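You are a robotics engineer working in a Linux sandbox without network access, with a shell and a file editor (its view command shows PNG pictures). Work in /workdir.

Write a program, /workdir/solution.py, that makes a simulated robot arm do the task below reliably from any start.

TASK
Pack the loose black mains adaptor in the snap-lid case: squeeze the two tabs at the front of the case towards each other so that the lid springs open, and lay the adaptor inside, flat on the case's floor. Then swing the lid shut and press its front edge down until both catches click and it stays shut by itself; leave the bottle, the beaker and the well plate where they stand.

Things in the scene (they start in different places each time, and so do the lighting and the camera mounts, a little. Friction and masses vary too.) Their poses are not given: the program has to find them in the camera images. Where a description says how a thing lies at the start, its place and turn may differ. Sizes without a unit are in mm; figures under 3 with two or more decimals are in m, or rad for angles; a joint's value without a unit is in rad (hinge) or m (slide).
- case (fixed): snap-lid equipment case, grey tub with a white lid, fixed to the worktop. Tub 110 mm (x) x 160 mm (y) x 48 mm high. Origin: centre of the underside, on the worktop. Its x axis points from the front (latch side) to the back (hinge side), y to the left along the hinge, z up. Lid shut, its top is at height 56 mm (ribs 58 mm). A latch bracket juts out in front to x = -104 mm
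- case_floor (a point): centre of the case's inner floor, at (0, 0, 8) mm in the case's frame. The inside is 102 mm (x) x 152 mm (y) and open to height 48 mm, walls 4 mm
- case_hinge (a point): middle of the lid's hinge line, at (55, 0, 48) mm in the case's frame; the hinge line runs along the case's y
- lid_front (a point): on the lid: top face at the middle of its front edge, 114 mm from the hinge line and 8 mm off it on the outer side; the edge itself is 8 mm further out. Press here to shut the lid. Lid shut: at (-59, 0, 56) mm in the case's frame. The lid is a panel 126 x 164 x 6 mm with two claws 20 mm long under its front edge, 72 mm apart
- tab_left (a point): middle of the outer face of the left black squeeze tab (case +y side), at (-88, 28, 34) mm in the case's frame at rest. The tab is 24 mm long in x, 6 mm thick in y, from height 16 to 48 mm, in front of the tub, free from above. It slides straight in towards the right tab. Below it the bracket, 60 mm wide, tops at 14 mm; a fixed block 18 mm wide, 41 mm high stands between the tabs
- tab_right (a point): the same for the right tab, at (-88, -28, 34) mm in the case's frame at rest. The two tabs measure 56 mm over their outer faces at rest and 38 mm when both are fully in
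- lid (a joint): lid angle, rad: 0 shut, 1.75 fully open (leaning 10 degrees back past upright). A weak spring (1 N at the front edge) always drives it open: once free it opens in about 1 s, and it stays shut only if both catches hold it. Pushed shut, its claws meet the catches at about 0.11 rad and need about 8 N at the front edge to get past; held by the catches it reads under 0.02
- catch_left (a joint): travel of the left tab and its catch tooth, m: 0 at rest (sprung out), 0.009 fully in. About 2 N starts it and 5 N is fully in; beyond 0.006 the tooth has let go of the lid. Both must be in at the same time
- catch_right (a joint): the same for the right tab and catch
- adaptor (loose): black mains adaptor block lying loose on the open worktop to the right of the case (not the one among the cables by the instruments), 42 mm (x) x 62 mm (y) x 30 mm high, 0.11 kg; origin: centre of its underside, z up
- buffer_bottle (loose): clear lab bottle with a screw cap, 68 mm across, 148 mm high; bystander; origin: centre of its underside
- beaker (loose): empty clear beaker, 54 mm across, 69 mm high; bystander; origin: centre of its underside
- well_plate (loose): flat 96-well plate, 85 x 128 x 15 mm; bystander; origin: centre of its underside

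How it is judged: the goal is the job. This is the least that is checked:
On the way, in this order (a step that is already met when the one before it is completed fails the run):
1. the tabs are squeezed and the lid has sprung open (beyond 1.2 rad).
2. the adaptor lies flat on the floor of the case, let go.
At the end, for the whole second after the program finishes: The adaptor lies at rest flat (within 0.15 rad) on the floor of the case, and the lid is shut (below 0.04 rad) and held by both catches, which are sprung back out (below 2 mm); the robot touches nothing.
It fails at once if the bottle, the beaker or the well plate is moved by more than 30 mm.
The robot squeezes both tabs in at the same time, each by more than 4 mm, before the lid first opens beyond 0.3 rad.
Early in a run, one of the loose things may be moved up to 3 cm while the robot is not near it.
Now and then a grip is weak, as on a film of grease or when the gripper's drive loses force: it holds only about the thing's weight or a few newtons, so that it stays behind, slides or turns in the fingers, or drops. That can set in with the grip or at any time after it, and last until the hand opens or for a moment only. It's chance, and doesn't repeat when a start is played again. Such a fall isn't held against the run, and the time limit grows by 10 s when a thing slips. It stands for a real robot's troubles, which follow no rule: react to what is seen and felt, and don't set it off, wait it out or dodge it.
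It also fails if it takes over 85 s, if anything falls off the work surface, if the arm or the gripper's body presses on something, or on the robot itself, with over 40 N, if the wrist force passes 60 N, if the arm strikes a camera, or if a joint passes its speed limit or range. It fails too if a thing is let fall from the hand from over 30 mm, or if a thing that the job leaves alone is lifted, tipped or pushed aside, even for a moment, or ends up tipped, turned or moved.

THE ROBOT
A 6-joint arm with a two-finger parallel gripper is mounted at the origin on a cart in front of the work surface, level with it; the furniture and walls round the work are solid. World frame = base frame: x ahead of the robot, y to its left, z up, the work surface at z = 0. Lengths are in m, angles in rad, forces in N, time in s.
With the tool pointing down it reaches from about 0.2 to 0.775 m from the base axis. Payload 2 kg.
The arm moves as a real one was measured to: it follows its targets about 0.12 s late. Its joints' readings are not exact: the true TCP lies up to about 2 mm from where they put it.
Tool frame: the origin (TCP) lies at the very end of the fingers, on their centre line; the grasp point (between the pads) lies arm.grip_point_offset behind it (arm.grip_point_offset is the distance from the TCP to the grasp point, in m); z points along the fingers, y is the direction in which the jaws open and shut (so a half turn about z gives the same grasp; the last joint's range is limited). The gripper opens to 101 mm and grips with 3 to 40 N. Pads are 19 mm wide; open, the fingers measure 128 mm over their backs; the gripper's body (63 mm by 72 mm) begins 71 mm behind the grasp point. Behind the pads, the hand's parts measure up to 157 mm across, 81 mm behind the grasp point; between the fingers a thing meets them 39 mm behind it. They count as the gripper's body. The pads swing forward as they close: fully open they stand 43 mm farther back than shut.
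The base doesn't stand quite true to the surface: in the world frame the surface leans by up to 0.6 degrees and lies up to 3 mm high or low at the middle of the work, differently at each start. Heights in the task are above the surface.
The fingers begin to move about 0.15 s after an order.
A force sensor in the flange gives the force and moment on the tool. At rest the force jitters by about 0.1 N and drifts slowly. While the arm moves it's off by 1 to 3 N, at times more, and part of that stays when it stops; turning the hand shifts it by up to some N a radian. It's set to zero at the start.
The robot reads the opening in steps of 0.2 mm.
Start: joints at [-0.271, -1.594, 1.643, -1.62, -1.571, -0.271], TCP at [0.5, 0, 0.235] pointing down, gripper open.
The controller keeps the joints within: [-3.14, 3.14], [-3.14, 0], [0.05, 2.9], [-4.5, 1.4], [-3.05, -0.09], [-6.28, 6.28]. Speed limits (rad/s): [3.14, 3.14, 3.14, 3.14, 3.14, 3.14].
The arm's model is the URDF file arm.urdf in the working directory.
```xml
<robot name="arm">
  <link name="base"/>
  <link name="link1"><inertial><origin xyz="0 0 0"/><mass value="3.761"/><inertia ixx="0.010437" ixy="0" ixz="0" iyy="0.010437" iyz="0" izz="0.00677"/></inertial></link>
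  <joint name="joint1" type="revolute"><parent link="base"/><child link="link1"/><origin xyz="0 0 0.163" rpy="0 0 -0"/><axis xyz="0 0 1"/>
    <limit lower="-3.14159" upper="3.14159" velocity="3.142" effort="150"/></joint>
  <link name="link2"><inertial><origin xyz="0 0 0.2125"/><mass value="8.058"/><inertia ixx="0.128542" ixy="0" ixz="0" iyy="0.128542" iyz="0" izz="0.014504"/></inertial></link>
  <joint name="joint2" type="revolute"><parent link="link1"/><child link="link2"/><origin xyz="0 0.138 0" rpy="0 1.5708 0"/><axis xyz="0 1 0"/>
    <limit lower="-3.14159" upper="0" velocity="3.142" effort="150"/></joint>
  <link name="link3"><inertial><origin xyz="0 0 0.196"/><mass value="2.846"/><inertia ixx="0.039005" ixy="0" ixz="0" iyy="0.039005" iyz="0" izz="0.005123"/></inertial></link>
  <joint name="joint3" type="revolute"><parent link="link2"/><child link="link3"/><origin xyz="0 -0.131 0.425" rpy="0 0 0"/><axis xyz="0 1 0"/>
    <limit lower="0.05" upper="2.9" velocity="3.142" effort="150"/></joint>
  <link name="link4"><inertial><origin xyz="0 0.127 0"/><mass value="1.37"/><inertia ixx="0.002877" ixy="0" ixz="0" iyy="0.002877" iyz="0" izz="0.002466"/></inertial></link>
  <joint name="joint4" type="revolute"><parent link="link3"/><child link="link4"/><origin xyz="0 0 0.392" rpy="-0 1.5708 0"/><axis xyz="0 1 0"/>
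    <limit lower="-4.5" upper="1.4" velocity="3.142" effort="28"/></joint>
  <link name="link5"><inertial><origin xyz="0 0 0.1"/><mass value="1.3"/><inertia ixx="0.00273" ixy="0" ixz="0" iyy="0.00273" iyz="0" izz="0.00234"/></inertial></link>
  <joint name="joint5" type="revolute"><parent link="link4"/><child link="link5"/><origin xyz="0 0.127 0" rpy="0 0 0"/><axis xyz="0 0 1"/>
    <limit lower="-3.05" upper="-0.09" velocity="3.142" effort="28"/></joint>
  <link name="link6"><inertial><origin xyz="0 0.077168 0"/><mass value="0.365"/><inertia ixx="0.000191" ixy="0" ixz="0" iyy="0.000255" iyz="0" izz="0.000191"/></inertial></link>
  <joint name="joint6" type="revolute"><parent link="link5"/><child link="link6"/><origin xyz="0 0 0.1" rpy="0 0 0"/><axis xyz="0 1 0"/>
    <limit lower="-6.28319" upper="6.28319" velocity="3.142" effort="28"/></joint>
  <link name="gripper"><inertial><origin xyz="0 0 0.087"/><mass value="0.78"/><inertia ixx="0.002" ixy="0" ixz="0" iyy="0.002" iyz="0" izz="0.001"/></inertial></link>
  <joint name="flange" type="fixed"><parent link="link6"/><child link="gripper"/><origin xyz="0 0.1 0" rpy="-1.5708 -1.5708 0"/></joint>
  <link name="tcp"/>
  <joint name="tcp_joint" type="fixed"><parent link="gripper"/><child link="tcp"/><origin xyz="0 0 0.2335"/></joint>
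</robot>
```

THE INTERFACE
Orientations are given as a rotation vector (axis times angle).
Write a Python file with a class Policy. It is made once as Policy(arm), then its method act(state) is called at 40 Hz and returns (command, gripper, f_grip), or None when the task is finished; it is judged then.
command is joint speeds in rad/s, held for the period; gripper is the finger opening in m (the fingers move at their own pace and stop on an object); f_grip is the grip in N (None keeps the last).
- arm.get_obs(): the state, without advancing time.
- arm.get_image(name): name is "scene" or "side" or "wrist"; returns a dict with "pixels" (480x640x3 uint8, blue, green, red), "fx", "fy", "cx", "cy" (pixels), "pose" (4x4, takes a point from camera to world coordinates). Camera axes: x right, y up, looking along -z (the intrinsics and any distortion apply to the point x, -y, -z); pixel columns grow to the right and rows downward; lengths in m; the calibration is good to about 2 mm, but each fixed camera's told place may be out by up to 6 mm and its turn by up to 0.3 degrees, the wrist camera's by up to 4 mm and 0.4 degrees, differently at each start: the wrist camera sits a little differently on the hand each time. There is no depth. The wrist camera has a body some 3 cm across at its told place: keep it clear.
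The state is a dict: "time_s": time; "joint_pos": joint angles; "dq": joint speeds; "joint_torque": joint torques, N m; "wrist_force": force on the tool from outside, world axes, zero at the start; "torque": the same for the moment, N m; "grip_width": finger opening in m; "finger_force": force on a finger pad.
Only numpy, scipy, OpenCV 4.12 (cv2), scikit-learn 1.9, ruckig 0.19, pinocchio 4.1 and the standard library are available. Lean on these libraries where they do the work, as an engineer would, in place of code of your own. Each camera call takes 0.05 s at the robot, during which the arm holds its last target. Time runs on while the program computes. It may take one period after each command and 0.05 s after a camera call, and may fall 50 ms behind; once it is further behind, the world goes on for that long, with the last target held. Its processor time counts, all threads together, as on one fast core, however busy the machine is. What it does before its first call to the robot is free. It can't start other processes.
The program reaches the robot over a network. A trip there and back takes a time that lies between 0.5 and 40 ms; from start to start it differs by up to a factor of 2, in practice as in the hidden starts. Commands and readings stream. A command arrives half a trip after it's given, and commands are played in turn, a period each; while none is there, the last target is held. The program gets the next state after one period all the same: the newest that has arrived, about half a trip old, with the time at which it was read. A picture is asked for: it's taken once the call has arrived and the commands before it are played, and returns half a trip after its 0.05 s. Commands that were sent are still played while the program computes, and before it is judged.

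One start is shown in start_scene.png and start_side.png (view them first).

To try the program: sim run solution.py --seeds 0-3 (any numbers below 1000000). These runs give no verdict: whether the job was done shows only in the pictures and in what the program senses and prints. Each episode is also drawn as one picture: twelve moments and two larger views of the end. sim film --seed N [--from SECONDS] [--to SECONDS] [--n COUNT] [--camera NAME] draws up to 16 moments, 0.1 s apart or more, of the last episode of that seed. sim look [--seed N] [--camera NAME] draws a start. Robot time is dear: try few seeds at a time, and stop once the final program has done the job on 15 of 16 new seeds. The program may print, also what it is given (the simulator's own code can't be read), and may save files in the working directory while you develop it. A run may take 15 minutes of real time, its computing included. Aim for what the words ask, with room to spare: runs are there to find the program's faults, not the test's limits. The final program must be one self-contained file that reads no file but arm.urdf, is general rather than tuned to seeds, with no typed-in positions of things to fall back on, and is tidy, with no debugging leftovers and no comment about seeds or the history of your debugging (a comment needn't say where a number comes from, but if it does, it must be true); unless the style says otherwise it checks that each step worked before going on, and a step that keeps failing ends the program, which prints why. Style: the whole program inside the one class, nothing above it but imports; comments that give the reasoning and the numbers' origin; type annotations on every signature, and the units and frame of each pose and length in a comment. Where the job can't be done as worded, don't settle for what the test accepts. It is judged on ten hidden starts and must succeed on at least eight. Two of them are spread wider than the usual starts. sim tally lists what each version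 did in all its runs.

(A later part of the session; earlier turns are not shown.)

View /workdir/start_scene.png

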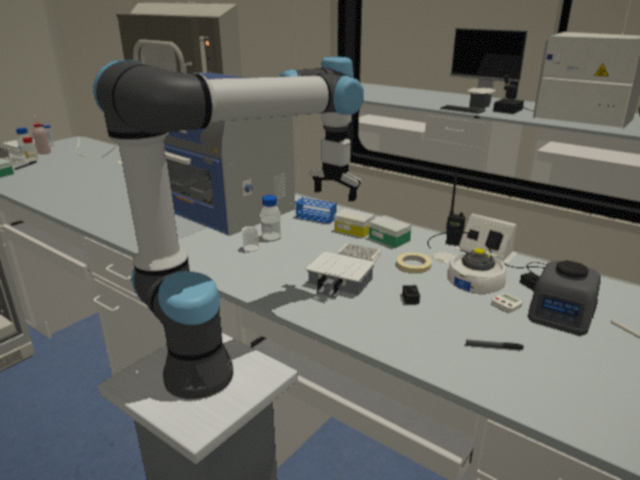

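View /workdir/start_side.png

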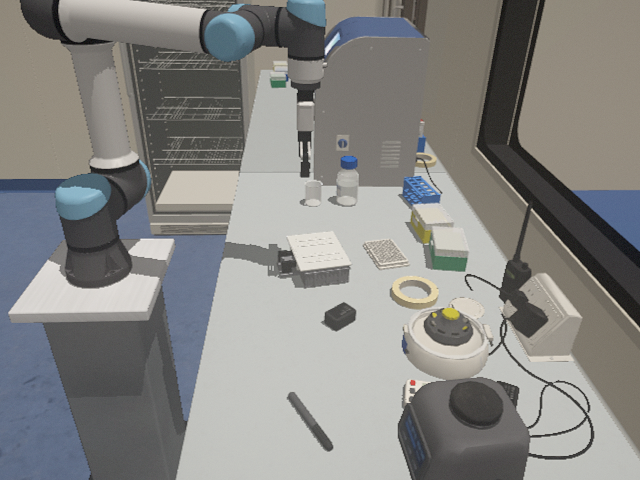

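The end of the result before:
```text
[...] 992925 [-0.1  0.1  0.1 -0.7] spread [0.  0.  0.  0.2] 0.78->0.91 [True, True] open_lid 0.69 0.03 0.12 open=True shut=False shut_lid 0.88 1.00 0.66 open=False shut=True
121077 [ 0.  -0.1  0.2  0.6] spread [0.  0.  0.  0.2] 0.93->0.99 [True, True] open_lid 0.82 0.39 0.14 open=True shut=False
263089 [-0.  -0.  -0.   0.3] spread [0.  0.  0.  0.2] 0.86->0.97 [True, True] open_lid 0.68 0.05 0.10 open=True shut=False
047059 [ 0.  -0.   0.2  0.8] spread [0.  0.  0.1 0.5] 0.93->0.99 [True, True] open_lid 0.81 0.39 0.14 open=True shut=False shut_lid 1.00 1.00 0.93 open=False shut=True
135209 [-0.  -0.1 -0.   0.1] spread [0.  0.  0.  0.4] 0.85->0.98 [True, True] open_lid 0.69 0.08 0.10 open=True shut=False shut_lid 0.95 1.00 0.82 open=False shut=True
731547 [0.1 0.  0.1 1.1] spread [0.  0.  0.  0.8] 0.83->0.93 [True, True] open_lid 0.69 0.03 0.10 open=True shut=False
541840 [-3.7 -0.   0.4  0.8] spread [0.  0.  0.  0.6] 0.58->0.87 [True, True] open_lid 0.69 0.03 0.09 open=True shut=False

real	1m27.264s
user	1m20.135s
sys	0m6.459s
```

```bash
cd /workdir; sim run solution.py --seeds 3011 | grep -v drawn; sim run solution.py --seeds 4000-4007 | grep -v drawn
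```

```text
seed 3011: ran (41.3 s, 0.53 s of it while the program computed)
  peaks (forces smoothed over 0.04 s; joint_speed as a share of its limit): {'wrist_N': 20.89, 'joint_speed': 0.6}
  printed:
    Done: the adaptor is in the case and the lid stays shut.
1 run
seed 4000: ran (40.47 s, 0.37 s of it while the program computed)
  peaks (forces smoothed over 0.04 s; joint_speed as a share of its limit): {'wrist_N': 20.68, 'joint_speed': 0.6}
  printed:
    Done: the adaptor is in the case and the lid stays shut.
seed 4001: ran (39.84 s, 0.37 s of it while the program computed)
  peaks (forces smoothed over 0.04 s; joint_speed as a share of its limit): {'wrist_N': 20.08, 'joint_speed': 0.59}
  printed:
    Done: the adaptor is in the case and the lid stays shut.
seed 4002: ran (40.98 s, 0.43 s of it while the program computed)
  peaks (forces smoothed over 0.04 s; joint_speed as a share of its limit): {'wrist_N': 21.2, 'joint_speed': 0.59}
  printed:
    Done: the adaptor is in the case and the lid stays shut.
seed 4003: ran (39.28 s, 0.49 s of it while the program computed)
  peaks (forces smoothed over 0.04 s; joint_speed as a share of its limit): {'wrist_N': 20.95, 'joint_speed': 0.6}
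  printed:
    Done: the adaptor is in the case and the lid stays shut.
seed 4004: ran (42.26 s, 0.65 s of it while the program computed)
  peaks (forces smoothed over 0.04 s; joint_speed as a share of its limit): {'wrist_N': 20.65, 'joint_speed': 0.59}
  printed:
    Done: the adaptor is in the case and the lid stays shut.
seed 4005: ran (40.18 s, 0.5 s of it while the program computed)
  peaks (forces smoothed over 0.04 s; joint_speed as a share of its limit): {'wrist_N': 19.88, 'joint_speed': 0.6}
  printed:
    Done: the adaptor is in the case and the lid stays shut.
seed 4006: ran (40.81 s, 0.58 s of it while the program computed)
  peaks (forces smoothed over 0.04 s; joint_speed as a share of its limit): {'wrist_N': 21.0, 'joint_speed': 0.6}
  printed:
    Done: the adaptor is in the case and the lid stays shut.
seed 4007: ran (42.03 s, 0.62 s of it while the program computed)
  peaks (forces smoothed over 0.04 s; joint_speed as a share of its limit): {'wrist_N': 20.45, 'joint_speed': 0.59}
  printed:
    Done: the adaptor is in the case and the lid stays shut.
8 run
```

```bash
cd /workdir; sim run solution.py --seeds 4008-4015 | grep -v drawn; sim tally; python3 - <<'E'
import cv2,glob,numpy as np
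ims=[]
for s in range(4000,4016):
    im=cv2.imread(sorted(glob.glob(f'pics/film_*_{s}.png'))[-1])[675:]
    ims.append(cv2.putText(cv2.resize(np.hstack([im[:330,130:480],im[60:390,780:1080]]),None,fx=.75,fy=.75,interpolation=cv2.INTER_AREA),str(s),(5,20),0,.6,(0,0,255),2))
cv2.imwrite('m.png',np.vstack([np.hstack(ims[4*i:4*i+4]) for i in range(4)]))
E
sed -n '355,$p' solution.py
```

View /workdir/m.png

```text
seed 4008: ran (41.06 s, 0.53 s of it while the program computed)
  peaks (forces smoothed over 0.04 s; joint_speed as a share of its limit): {'wrist_N': 20.55, 'joint_speed': 0.59}
  printed:
    Done: the adaptor is in the case and the lid stays shut.
seed 4009: ran (40.89 s, 0.48 s of it while the program computed)
  peaks (forces smoothed over 0.04 s; joint_speed as a share of its limit): {'wrist_N': 20.8, 'joint_speed': 0.6}
  printed:
    Done: the adaptor is in the case and the lid stays shut.
seed 4010: ran (40.13 s, 0.55 s of it while the program computed)
  peaks (forces smoothed over 0.04 s; joint_speed as a share of its limit): {'wrist_N': 20.1, 'joint_speed': 0.6}
  printed:
    Done: the adaptor is in the case and the lid stays shut.
seed 4011: ran (39.88 s, 0.42 s of it while the program computed)
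  peaks (forces smoothed over 0.04 s; joint_speed as a share of its limit): {'wrist_N': 20.56, 'joint_speed': 0.6}
  printed:
    Done: the adaptor is in the case and the lid stays shut.
seed 4012: ran (40.81 s, 0.61 s of it while the program computed)
  peaks (forces smoothed over 0.04 s; joint_speed as a share of its limit): {'wrist_N': 21.92, 'joint_speed': 0.59}
  printed:
    Done: the adaptor is in the case and the lid stays shut.
seed 4013: ran (40.62 s, 0.43 s of it while the program computed)
  peaks (forces smoothed over 0.04 s; joint_speed as a share of its limit): {'wrist_N': 20.56, 'joint_speed': 0.6}
  printed:
    Done: the adaptor is in the case and the lid stays shut.
seed 4014: ran (40.94 s, 0.62 s of it while the program computed)
  peaks (forces smoothed over 0.04 s; joint_speed as a share of its limit): {'wrist_N': 21.24, 'joint_speed': 0.6}
  printed:
    Done: the adaptor is in the case and the lid stays shut.
seed 4015: ran (40.33 s, 0.38 s of it while the program computed)
  peaks (forces smoothed over 0.04 s; joint_speed as a share of its limit): {'wrist_N': 19.83, 'joint_speed': 0.6}
  printed:
    Done: the adaptor is in the case and the lid stays shut.
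8 run
version 1, dev/probe.py: 1 runs, on seeds 1; peak wrist force 1 N, highest fall 0 mm, largest shift of a thing to be left alone 0 mm
version 2, dev/v1.py: 1 runs, on seeds 4; peak wrist force 22 N, highest fall 0 mm, largest shift of a thing to be left alone 0 mm
version 3, dev/run.py: 2 runs, on seeds 1-2; peak wrist force 21 N, highest fall 0 mm, largest shift of a thing to be left alone 0 mm
version 4, dev/run.py: 6 runs, on seeds 5,14,18,23,32,35; peak wrist force 21 N, highest fall 0 mm, largest shift of a thing to be left alone 0 mm
version 5, dev/run.py: 4 runs, on seeds 5,7,9-10; peak wrist force 22 N, highest fall 47 mm, largest shift of a thing to be left alone 0 mm
version 6, dev/run.py: 2 runs, on seeds 9-10; peak wrist force 21 N, highest fall 11 mm, largest shift of a thing to be left alone 0 mm
version 7, solution.py: 8 runs, on seeds 1000-1007; peak wrist force 22 N, highest fall 0 mm, largest shift of a thing to be left alone 0 mm
version 8, solution.py: 8 runs, on seeds 2000-2007; peak wrist force 21 N, highest fall 0 mm, largest shift of a thing to be left alone 0 mm
version 9, dev/run.py: 1 runs, on seeds 2000; peak wrist force 8 N, highest fall 0 mm, largest shift of a thing to be left alone 0 mm
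version 10, solution.py: 17 runs, on seeds 2000,3000-3015; peak wrist force 21 N, highest fall 0 mm, largest shift of a thing to be left alone 0 mm
version 11, dev/run.py: 1 runs, on seeds 3011; peak wrist force 8 N, highest fall 0 mm, largest shift of a thing to be left alone 0 mm
version 12, solution.py as it stands: 17 runs, on seeds 3011,4000-4015; peak wrist force 22 N, highest fall 0 mm, largest shift of a thing to be left alone 0 mm
                       for centre, radius in balls
                       for box in (*self.WALLS, self.LATCH, self.OPEN_LID))
            rank = (-min(room, 0.004), held == self.blocked, held[1] == self.THIN, held[1],
                    abs(yaw - final))
            options.append((rank, yaw, held))
        _, yaw, held = min(options)
        # The pads' middle is above the adaptor's centre of mass, so it hangs level.
        return np.r_[frame[:2], frame[2] + self.tcp_height(held), yaw, 0.0], held

    def tcp_height(self, held: tuple) -> float:
        """Height of the TCP over the underside of a gripped block of this size (tool's axes)."""
        # The pads swing on an arc; 51 mm is the radius that sets them back 43 mm when fully open.
        return held[2] - self.BITE - (0.051 - np.sqrt(0.051**2 - (held[1] / 2) ** 2))

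    def distance(self, box: tuple, point: np.ndarray) -> float:
        """Distance from a point (world frame) to a box (opposite corners, case's frame)."""
        local = self.to_frame(self.case, point)
        return float(np.linalg.norm(local - np.clip(local, *box)))

    @staticmethod
    def to_world(frame: np.ndarray, points: np.ndarray) -> np.ndarray:
        """Takes points from the given frame to the world frame."""
        return points @ Rotation.from_euler("z", frame[3]).as_matrix().T + frame[:3]

    @staticmethod
    def to_frame(frame: np.ndarray, points: np.ndarray) -> np.ndarray:
        """Takes points from the world frame to the given frame."""
        return (points - frame[:3]) @ Rotation.from_euler("z", frame[3]).as_matrix()

    @staticmethod
    def corners(box: tuple) -> np.ndarray:
        """The eight corners of a box that is given by two opposite ones, in the same frame."""
        return np.array(list(itertools.product(*zip(*box))))

    # ---------------------------------------------------------------- motion

    def forward(self, joints: np.ndarray) -> pin.SE3:
        """The tool frame in the world frame."""
        pin.framesForwardKinematics(self.model, self.data, joints)
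        return self.data.oMf[self.tcp].copy()

    def inverse(self, pose: np.ndarray) -> np.ndarray:
        """Joint angles for a pose near the present one, by Newton steps."""
        goal = pin.SE3(self.tool_rotation(pose), pose[:3].copy())
        joints = self.joints.copy()
        for _ in range(4):
            error = pin.log6(self.forward(joints).actInv(goal)).vector
            jacobian = pin.computeFrameJacobian(self.model, self.data, joints, self.tcp)
            joints += np.linalg.solve(jacobian, error)
        room = np.minimum(joints - self.model.lowerPositionLimit,
                          self.model.upperPositionLimit - joints)
        if room.min() < 0.05:
            raise RuntimeError(f"the pose {pose.round(3)} is out of reach")
        return joints

    @staticmethod
    def tool_rotation(pose: np.ndarray) -> np.ndarray:
        """The tool frame's axes in the world frame, as columns."""
        return Rotation.from_euler("ZYX", [pose[3], -pose[4], np.pi]).as_matrix()

    def force(self) -> np.ndarray:
        """Force on the tool, world axes. Its zero wanders, so only changes are used."""
        return np.array(self.state["wrist_force"])

    def holding(self) -> bool:
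        """Whether the fingers are stopped at the adaptor's width."""
        return abs(self.state["grip_width"] - self.held[1]) < 0.005

    def holding_firmly(self) -> bool:
        """Whether they also press with at least half of the force that was ordered."""
        return self.holding() and self.state["finger_force"] > self.grip / 2

    def wait(self, seconds: float) -> Iterator[None]:
        for _ in range(round(seconds / self.DT)):
            yield

    def set_opening(self, opening: float) -> Iterator[None]:
        """Orders an opening and waits until the fingers have stopped, there or on something."""
        self.opening = opening
        yield from self.wait(0.2)  # they start 0.15 s after the order
        widths: deque[float] = deque(maxlen=6)
        for _ in range(round(2.0 / self.DT)):
            widths.append(self.state["grip_width"])
            if len(widths) == widths.maxlen and np.ptp(widths) < 0.0005:
                return
            yield

    def move(self, *poses: np.ndarray, speed: float, force: float,
             firm: bool = False) -> Generator[None, None, bool]:
        """Runs through the poses in straight lines at up to `speed` (m/s). Stops and returns
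        False if the wrist force changes by more than `force` or, with `firm`, the grip fails."""
        path = np.array([self.pose, *poses])
        # A radian counts as 0.18 m, which keeps the wrist to about 2 rad/s at full speed.
        steps = np.linalg.norm(np.diff(path, axis=0) * [1, 1, 1, 0.18, 0.18], axis=1)
        along = np.r_[0.0, np.cumsum(steps + 1e-9)]
        limits = ruckig.InputParameter(1)
        limits.target_position = [along[-1]]
        limits.max_velocity, limits.max_acceleration, limits.max_jerk = [speed], [1.0], [8.0]
        profile = ruckig.Trajectory(1)
        ruckig.Ruckig(1).calculate(limits, profile)
        rest = self.force()
        changes = deque([np.zeros(3)] * 3, maxlen=3)  # averaged against the jitter of moving
        for time in np.arange(self.DT, profile.duration + self.DT, self.DT):
            done = profile.at_time(min(time, profile.duration))[0][0]
            self.pose = np.array([np.interp(done, along, column) for column in path.T])
            yield
            changes.append(self.force() - rest)
            touched = np.linalg.norm(np.mean(changes, axis=0)) > force
            if touched or (firm and not self.holding_firmly()):
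                self.pose = self.trail[0].copy()
                yield from self.wait(0.2)
                return False
        return True

    def travel(self, pose: np.ndarray, speed: float = 0.35) -> Iterator[None]:
        """A move through free space, where any real contact is a fault."""
        # Turning the hand shifts the sensor's zero by some N a radian.
        limit = 25.0 + 3.0 * np.abs(pose[3:] - self.pose[3:]).max()
        if not (yield from self.move(pose, speed=speed, force=limit)):
            raise RuntimeError("the hand met something in its way")

    # ---------------------------------------------------------------- vision

    def look(self) -> Generator[None, None, dict]:
        """A wrist view with the arm at rest, corrected for the camera's error."""
        yield from self.wait(0.35)
        return self.remount(self.arm.get_image("wrist"), self.mount)

    def look_at_case(self, aside: float = 0.0) -> Generator[None, None, dict]:
        """A view of the whole case from over its front, with the fingers out of the way and the
        camera at y = `aside` in the case's frame."""
        self.opening = self.WIDE
        yield from self.travel(self.raised(self.pose, self.TRAVEL))
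        yield from self.travel(self.at_case(0.035, aside - 0.02, 0.22))
        yield from self.set_opening(self.WIDE)
        return (yield from self.look())

    @staticmethod
    def remount(view: dict, mount: np.ndarray) -> dict:
        """The view with its camera shifted and turned in its own frame."""
        change = pin.SE3(pin.exp3(mount[3:]), mount[:3]).homogeneous
        return {**view, "pose": view["pose"] @ change}

    @staticmethod
    def project(view: dict, points: np.ndarray) -> np.ndarray:
        """Pixels (column, row) of points in the world frame."""
        x, y, z = ((points - view["pose"][:3, 3]) @ view["pose"][:3, :3]).T
        return np.stack([view["cx"] - view["fx"] * x / z, view["cy"] + view["fy"] * y / z], -1)

    @staticmethod
    def unproject(view: dict, pixel: np.ndarray, z: float) -> np.ndarray:
        """The point (world frame) at height z that a pixel (column, row) shows."""
        ray = view["pose"][:3, :3] @ [(pixel[0] - view["cx"]) / view["fx"],
                                      (view["cy"] - pixel[1]) / view["fy"], -1.0]
        return view["pose"][:3, 3] + ray * (z - view["pose"][2, 3]) / ray[2]

    def search_case(self, view: dict) -> tuple[float, np.ndarray]:
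        """Searches a view for a bright rectangle the size of the lid with a dark latch in front.
        Returns a score from 0 to 1 and the case's frame, good to a few mm."""
        cell, cells = 0.0025, 320  # a map of 0.8 m square, level with the lid
        (front, _, _), (back, side, top) = self.LID
        image = cv2.GaussianBlur(view["pixels"].astype(np.float32), (0, 0), 1.0)
        image[self.FINGER_ROW:] = np.nan
        middle = self.unproject(view, np.array([view["cx"], self.FINGER_ROW / 2]), top)
        square = np.float32([[0, 0], [cells, 0], [cells, cells], [0, cells]])

        def mean(layer: np.ndarray, x: float, y: float, length: float, width: float) -> np.ndarray:
            """For each cell, the layer's mean over a rectangle that is centred (x, y) from it."""
            size = (2 * int(length / cell / 2) + 1, 2 * int(width / cell / 2) + 1)
            return np.roll(cv2.blur(layer, size), (-round(y / cell), -round(x / cell)), (0, 1))

        best = (0.0, np.zeros(4))
        for yaw in np.arange(-0.92, 0.93, 0.04):  # the latch faces the robot, more or less
            grid = np.r_[middle, yaw]
            pixels = self.project(view, self.to_world(grid, np.c_[(square - cells / 2) * cell,
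                                                                 np.zeros(4)]))
            warp = cv2.getPerspectiveTransform(square, pixels.astype(np.float32))
            plan = cv2.warpPerspective(image, warp, (cells, cells), borderValue=(np.nan,) * 3,
                                       flags=cv2.INTER_LINEAR | cv2.WARP_INVERSE_MAP)
            # The lid can be only a few grey levels brighter than the bench, in one colour. So
            # a step of 10 levels counts in full, and a hard shadow can't outweigh it.
            score = np.zeros((cells, cells), np.float32)
            for axis, sign in itertools.product((0, 1), (1, -1)):
                step = cv2.split(np.roll(plan, sign, axis) - np.roll(plan, -sign, axis))
                edge = np.nan_to_num(np.clip((np.maximum.reduce(step) - 2) / 8, 0, 1))
                if axis == 0:
                    score += mean(edge, (front + back) / 2, sign * side, 0.115, 0.0)
                else:
                    score += mean(edge, back if sign > 0 else front, 0.0, 0.0, 0.150)
            grey = np.nan_to_num(plan[..., 1], nan=128.0) + 1
            latch = mean(grey, -0.085, 0.0, 0.016, 0.050) / mean(grey, 0.0, 0.0, 0.110, 0.150)
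            score = (score + np.clip(2 - 2 * latch, 0, 1)) / 5
            _, peak, _, cell_xy = cv2.minMaxLoc(score)
            if peak > best[0]:
                origin = np.r_[(np.array(cell_xy) - cells / 2) * cell, -top]
                best = (peak, np.r_[self.to_world(grid, origin), yaw])
        return best

    def trace_lid(self, view: dict, case: np.ndarray, reach: int) -> tuple[np.ndarray, ...]:
        """Looks for the shut lid's outline up to `reach` pixels from where the frame `case` puts
        it. Returns points on the outline (case's frame), the outline's normals in the picture,
        the pixels where the edge is, and its sign: 1 if brighter inside, -1 if darker, 0 if none.
        """
        corners = self.corners(self.LID)
        pixels = self.project(view, self.to_world(case, corners))
        hull = cv2.convexHull(pixels.astype(np.float32), returnPoints=False).ravel()
        points, normals = [], []
        for a, b in zip(hull, np.roll(hull, -1)):
            dx, dy = pixels[b] - pixels[a]
            length = np.hypot(dx, dy)
            for share in np.linspace(0.08, 0.92, int(length / 6)):
                points.append(corners[a] + share * (corners[b] - corners[a]))
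                normals.append(np.array([dy, -dx]) / length)  # outwards
        points, normals = np.array(points), np.array(normals)
        expected = self.project(view, self.to_world(case, points))
        offsets = np.arange(-reach - 4, reach + 4.25, 0.5)
        probes = (expected[:, None] + offsets[:, None] * normals[:, None]).astype(np.float32)
        image = cv2.GaussianBlur(view["pixels"].astype(np.float32), (0, 0), 0.8)
        profiles = cv2.remap(image, probes, None, cv2.INTER_LINEAR, borderMode=cv2.BORDER_REPLICATE)
        step = profiles[:, :-4] - profiles[:, 4:]  # over 2 pixels, in each colour
        offsets = offsets[2:-2]
        # The lid is the brighter side unless it alone is in shadow, so the reverse counts half.
        # The whole outline votes together: a stray edge may be stronger, but fits one side only.
        votes = np.maximum(np.clip(step.max(axis=2) / 10, 0, 1),
                           np.clip(-step.min(axis=2) / 10, 0, 1) / 2)
        votes = gaussian_filter1d(votes, 2.0, axis=1)
        # It may shift, grow and turn; `moves` is how far that takes each point along its normal.
        arms = expected - expected.mean(axis=0)
        lever = arms[:, 0] * normals[:, 1] - arms[:, 1] * normals[:, 0]
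        modes = np.c_[normals, np.ones(len(points)), lever / np.abs(lever).max()]
        shift = np.linspace(-reach, reach, min(2 * reach + 1, 25))
        slight = np.linspace(-1, 1, 5) * min(0.3 * reach, 4.0)
        amounts = np.array(list(itertools.product(shift, shift, slight, slight)))
        moves = np.einsum("am,pm->ap", amounts, modes)
        columns = np.clip(2 * (moves - offsets[0]) + 0.5, 0, len(offsets) - 1).astype(int)
        rows = np.arange(len(points))
        move = moves[votes[rows, columns].sum(axis=1).argmax()]
        # An edge is a true peak within 3 pixels of that, not the flank of one farther off.
        strength = np.abs(step).max(axis=2) * (np.abs(offsets - move[:, None]) <= 3)
        peak = np.clip(strength.argmax(axis=1), 1, len(offsets) - 2)
        found = ((strength[rows, peak] > 4) & (strength[rows, peak - 1] > 0)
                 & (strength[rows, peak + 1] > 0))
        signs = found * np.where(step[rows, peak].max(axis=1) > 4, 1, -1)
        return points, normals, expected + offsets[peak, None] * normals, signs

    def fit_case(self, views: list[dict]) -> tuple[np.ndarray, np.ndarray, float]:
        """Fits the case's frame and the camera's error to the shut lid's outline in the views.
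        Returns both, and the share of the outline that was found."""
        fit = np.r_[self.case, np.zeros(6)]

        def misfit(x: np.ndarray, traces: list) -> np.ndarray:
            # The stated tolerances act as priors: bench height, camera's place, camera's turn.
            terms = [x[2:3] / 0.003, x[4:7] / 0.003, x[7:] / 0.005]
            for view, (points, normals, edges, signs) in zip(views, traces):
                pixels = self.project(self.remount(view, x[4:]), self.to_world(x[:4], points))
                terms.append(((pixels - edges) * normals).sum(axis=1)[signs != 0])
            return np.concatenate(terms)

        for reach in (24, 6, 3, 2):  # 24 pixels are 15 mm: the survey's and the camera's errors
            traces = [self.trace_lid(self.remount(view, fit[4:]), fit[:4], reach) for view in views]
            fit = least_squares(misfit, fit, args=(traces,), loss="soft_l1", f_scale=0.7,
                                x_scale=0.003).x
        return fit[:4], fit[4:], min(np.mean(signs != 0) for *_, signs in traces)

    def lid_is_shut(self, view: dict) -> bool:
        """Whether the lid's outline is back where it was, its front edge included."""
        points, _, _, signs = self.trace_lid(view, self.case, 2)
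        front = np.isclose(points[:, 0], self.LID[0][0])
        # The open tub has nearly the same outline, but ends 12 mm short and is darker inside.
        return (np.mean(signs != 0) > 0.65 and np.mean(signs[front] != 0) > 0.6
                and np.mean(signs > 0) > 0.35)

    def lid_is_open(self, view: dict) -> bool:
        """Whether the inside of the tub's dark back wall shows. From where `look_at_case` puts
        the camera, the white lid hides it at any angle under 1.25 rad."""
        wall = np.linspace((0.051, -0.07, 0.028), (0.051, 0.07, 0.028), 40)
        columns, rows = self.project(view, self.to_world(self.case, wall)).round().astype(int).T
        grey = cv2.cvtColor(view["pixels"], cv2.COLOR_BGR2GRAY)
        bench = np.median(grey[:self.FINGER_ROW])
        return np.median(grey[rows, columns]) < 0.55 * bench and not self.lid_is_shut(view)

    def search_adaptor(self, view: dict) -> tuple | None:
        """The block that best explains one of the view's dark spots on the bench, if any does."""
        grey = cv2.cvtColor(view["pixels"][:self.FINGER_ROW], cv2.COLOR_BGR2GRAY)
        blurred = cv2.GaussianBlur(grey.astype(np.float32), (0, 0), 7.0)
        spots = np.argwhere((blurred == cv2.erode(blurred, np.ones((31, 31))))
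                            & (blurred < 0.6 * np.median(grey)))
        best, found = 0.78, None
        for row, column in sorted(spots, key=lambda spot: blurred[tuple(spot)])[:8]:
            point = self.unproject(view, np.array([column, row]), self.THIN / 2)
            on_case = min(self.distance(self.TUB, point), self.distance(self.LATCH, point)) < 0.005
            if on_case or np.hypot(*point[:2]) > 0.775:  # the arm's reach
                continue
            score, block = self.identify_adaptor(view, np.r_[point[:2], self.case[2]], 0.035)
            if score > best:
                best, found = score, block
            if best > 0.9:  # beyond doubt: shadows and other things stay under 0.8
                break
        return found

    def adaptor_in_case(self, view: dict, empty: dict) -> tuple | None:
        """The block on the case's floor, if it is there. `empty` shows the case without it."""
        # Above a flat adaptor's top the dark walls are painted out, so that they don't merge
        # with it if it lies against one.
        top = self.FLOOR + self.THIN
        inside = self.corners(((-0.051, -0.076, top), (0.051, 0.076, top)))
        outline = self.project(view, self.to_world(self.case, inside)).round().astype(np.int32)
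        keep = cv2.fillConvexPoly(np.zeros_like(view["pixels"]), cv2.convexHull(outline), (1, 1, 1))
        painted = {**view, "pixels": np.where(keep, view["pixels"], np.uint8(255))}
        score, block = self.identify_adaptor(painted, self.at_case(0, 0, self.FLOOR)[:3], 0.06)
        # The arm's shadow can have a block's shape, but it is there in the empty view too.
        middle = block[0][:3] + [0.0, 0.0, block[1][2] / 2]
        now, before = (cv2.getRectSubPix(each["pixels"], (35, 35),
                                         self.project(each, middle).tolist()).mean(axis=2) + 1
                       for each in (view, empty))
        changed = np.mean(np.abs(now / before - 1) > 0.2) > 0.3
        return block if score > 0.75 and changed else None

    def identify_adaptor(self, view: dict, near: np.ndarray, reach: float) -> tuple[float, tuple]:
        """Searches the view for the adaptor's outline, in every stance and yaw, within `reach`
        of the point `near` (world frame), which also gives the height that it rests at. Returns
        the best score (1 if the whole outline is there) and its block."""
        scale = 600.0  # cells per m: good to 1 mm, and quick
        zoom = scale * np.linalg.norm(view["pose"][:3, 3] - near) / view["fx"]  # cells per pixel
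        half, slack = int(0.055 * scale), int(reach * scale)  # of the template and of its shift
        centre = self.project(view, near + [0.0, 0.0, self.THIN / 2])
        grey = cv2.cvtColor(view["pixels"], cv2.COLOR_BGR2GRAY)
        grey = cv2.morphologyEx(grey, cv2.MORPH_OPEN, np.ones((5, 5)))  # removes the white print
        crop = np.c_[zoom * np.eye(2), half + slack - zoom * centre]
        patch = cv2.warpAffine(grey.astype(np.float32), crop, (2 * (half + slack) + 1,) * 2,
                               borderMode=cv2.BORDER_REPLICATE)
        # Glare can shade the block from black to grey and shadows surround it, so only the
        # direction of the edges is used: any slope well above 3 levels per cell counts in full.
        slope = np.stack(np.gradient(patch), axis=-1)
        edges = slope / np.sqrt((slope**2).sum(axis=-1, keepdims=True) + 3**2)
        best = (-1.0, (np.r_[near, 0.0], self.FLAT))
        for size, yaw in itertools.product(self.STANCES, np.radians(np.arange(0, 180, 5))):
            # The block is a smaller box grown by the radius of its rounded edges.
            middle = near + [0.0, 0.0, size[2] / 2]
            core = np.array(size) / 2 - self.ROUNDING
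            pixels = self.project(view, self.to_world(np.r_[middle, yaw],
                                                      self.corners((-core, core))))
            outside = self.hull_distance((pixels - pixels.mean(axis=0)) * zoom + half, 2 * half + 1)
            shape = np.clip((outside - self.ROUNDING * scale) / 1.5 + 0.5, 0, 1)
            normals = np.stack(np.gradient(shape), axis=-1)
            normals /= np.linalg.norm(normals, axis=-1).sum()
            _, peak, _, shift = cv2.minMaxLoc(cv2.matchTemplate(edges, normals, cv2.TM_CCORR))
            if peak > best[0]:
                seen = self.unproject(view, centre + (np.array(shift) - slack) / zoom, middle[2])
                best = (peak, (np.r_[seen[:2], near[2], yaw], size))
        return best

    @staticmethod
    def hull_distance(points: np.ndarray, cells: int) -> np.ndarray:
        """For a square grid, each cell's distance (in cells) from the points' convex hull."""
        fine = 3  # drawn finer, since a filled polygon comes out half a cell too large
        drawing = np.ones((fine * cells,) * 2, np.uint8)
        cv2.fillConvexPoly(drawing, cv2.convexHull((points * fine).round().astype(np.int32)), 0)
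        return cv2.distanceTransform(drawing, cv2.DIST_L2, 5)[::fine, ::fine] / fine
```

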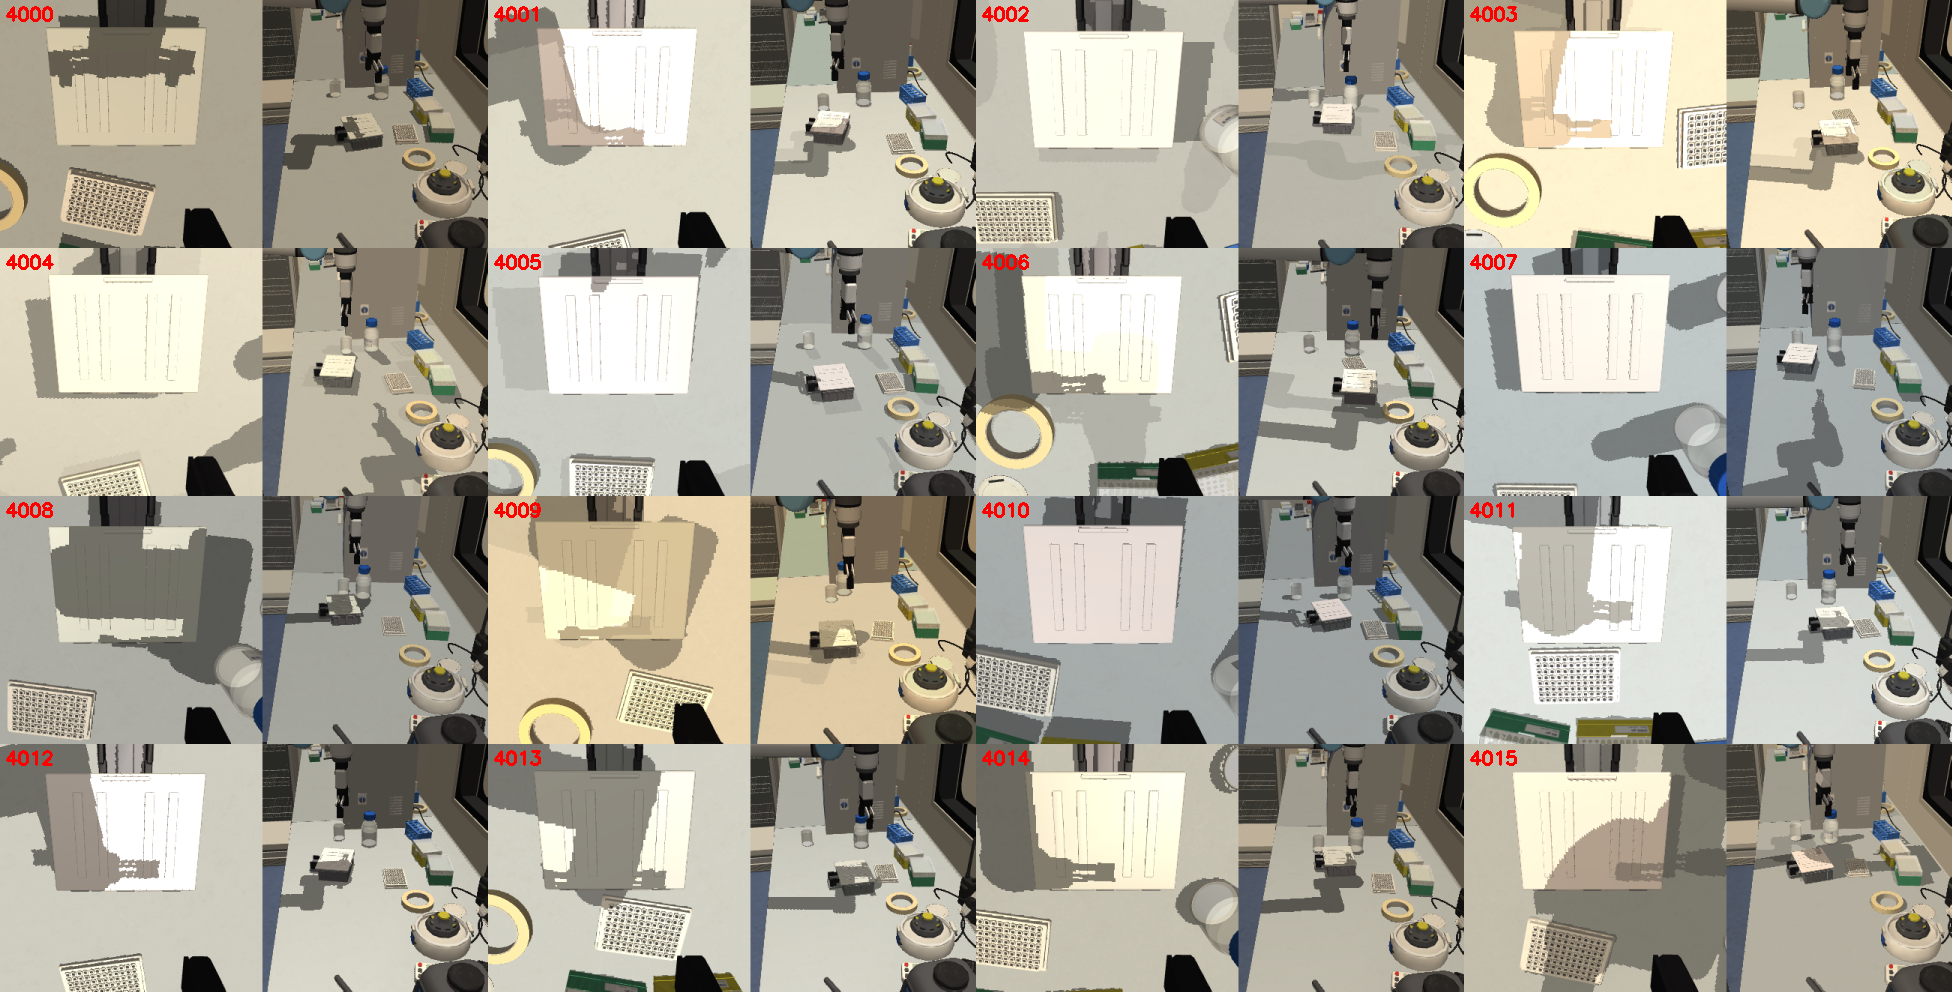

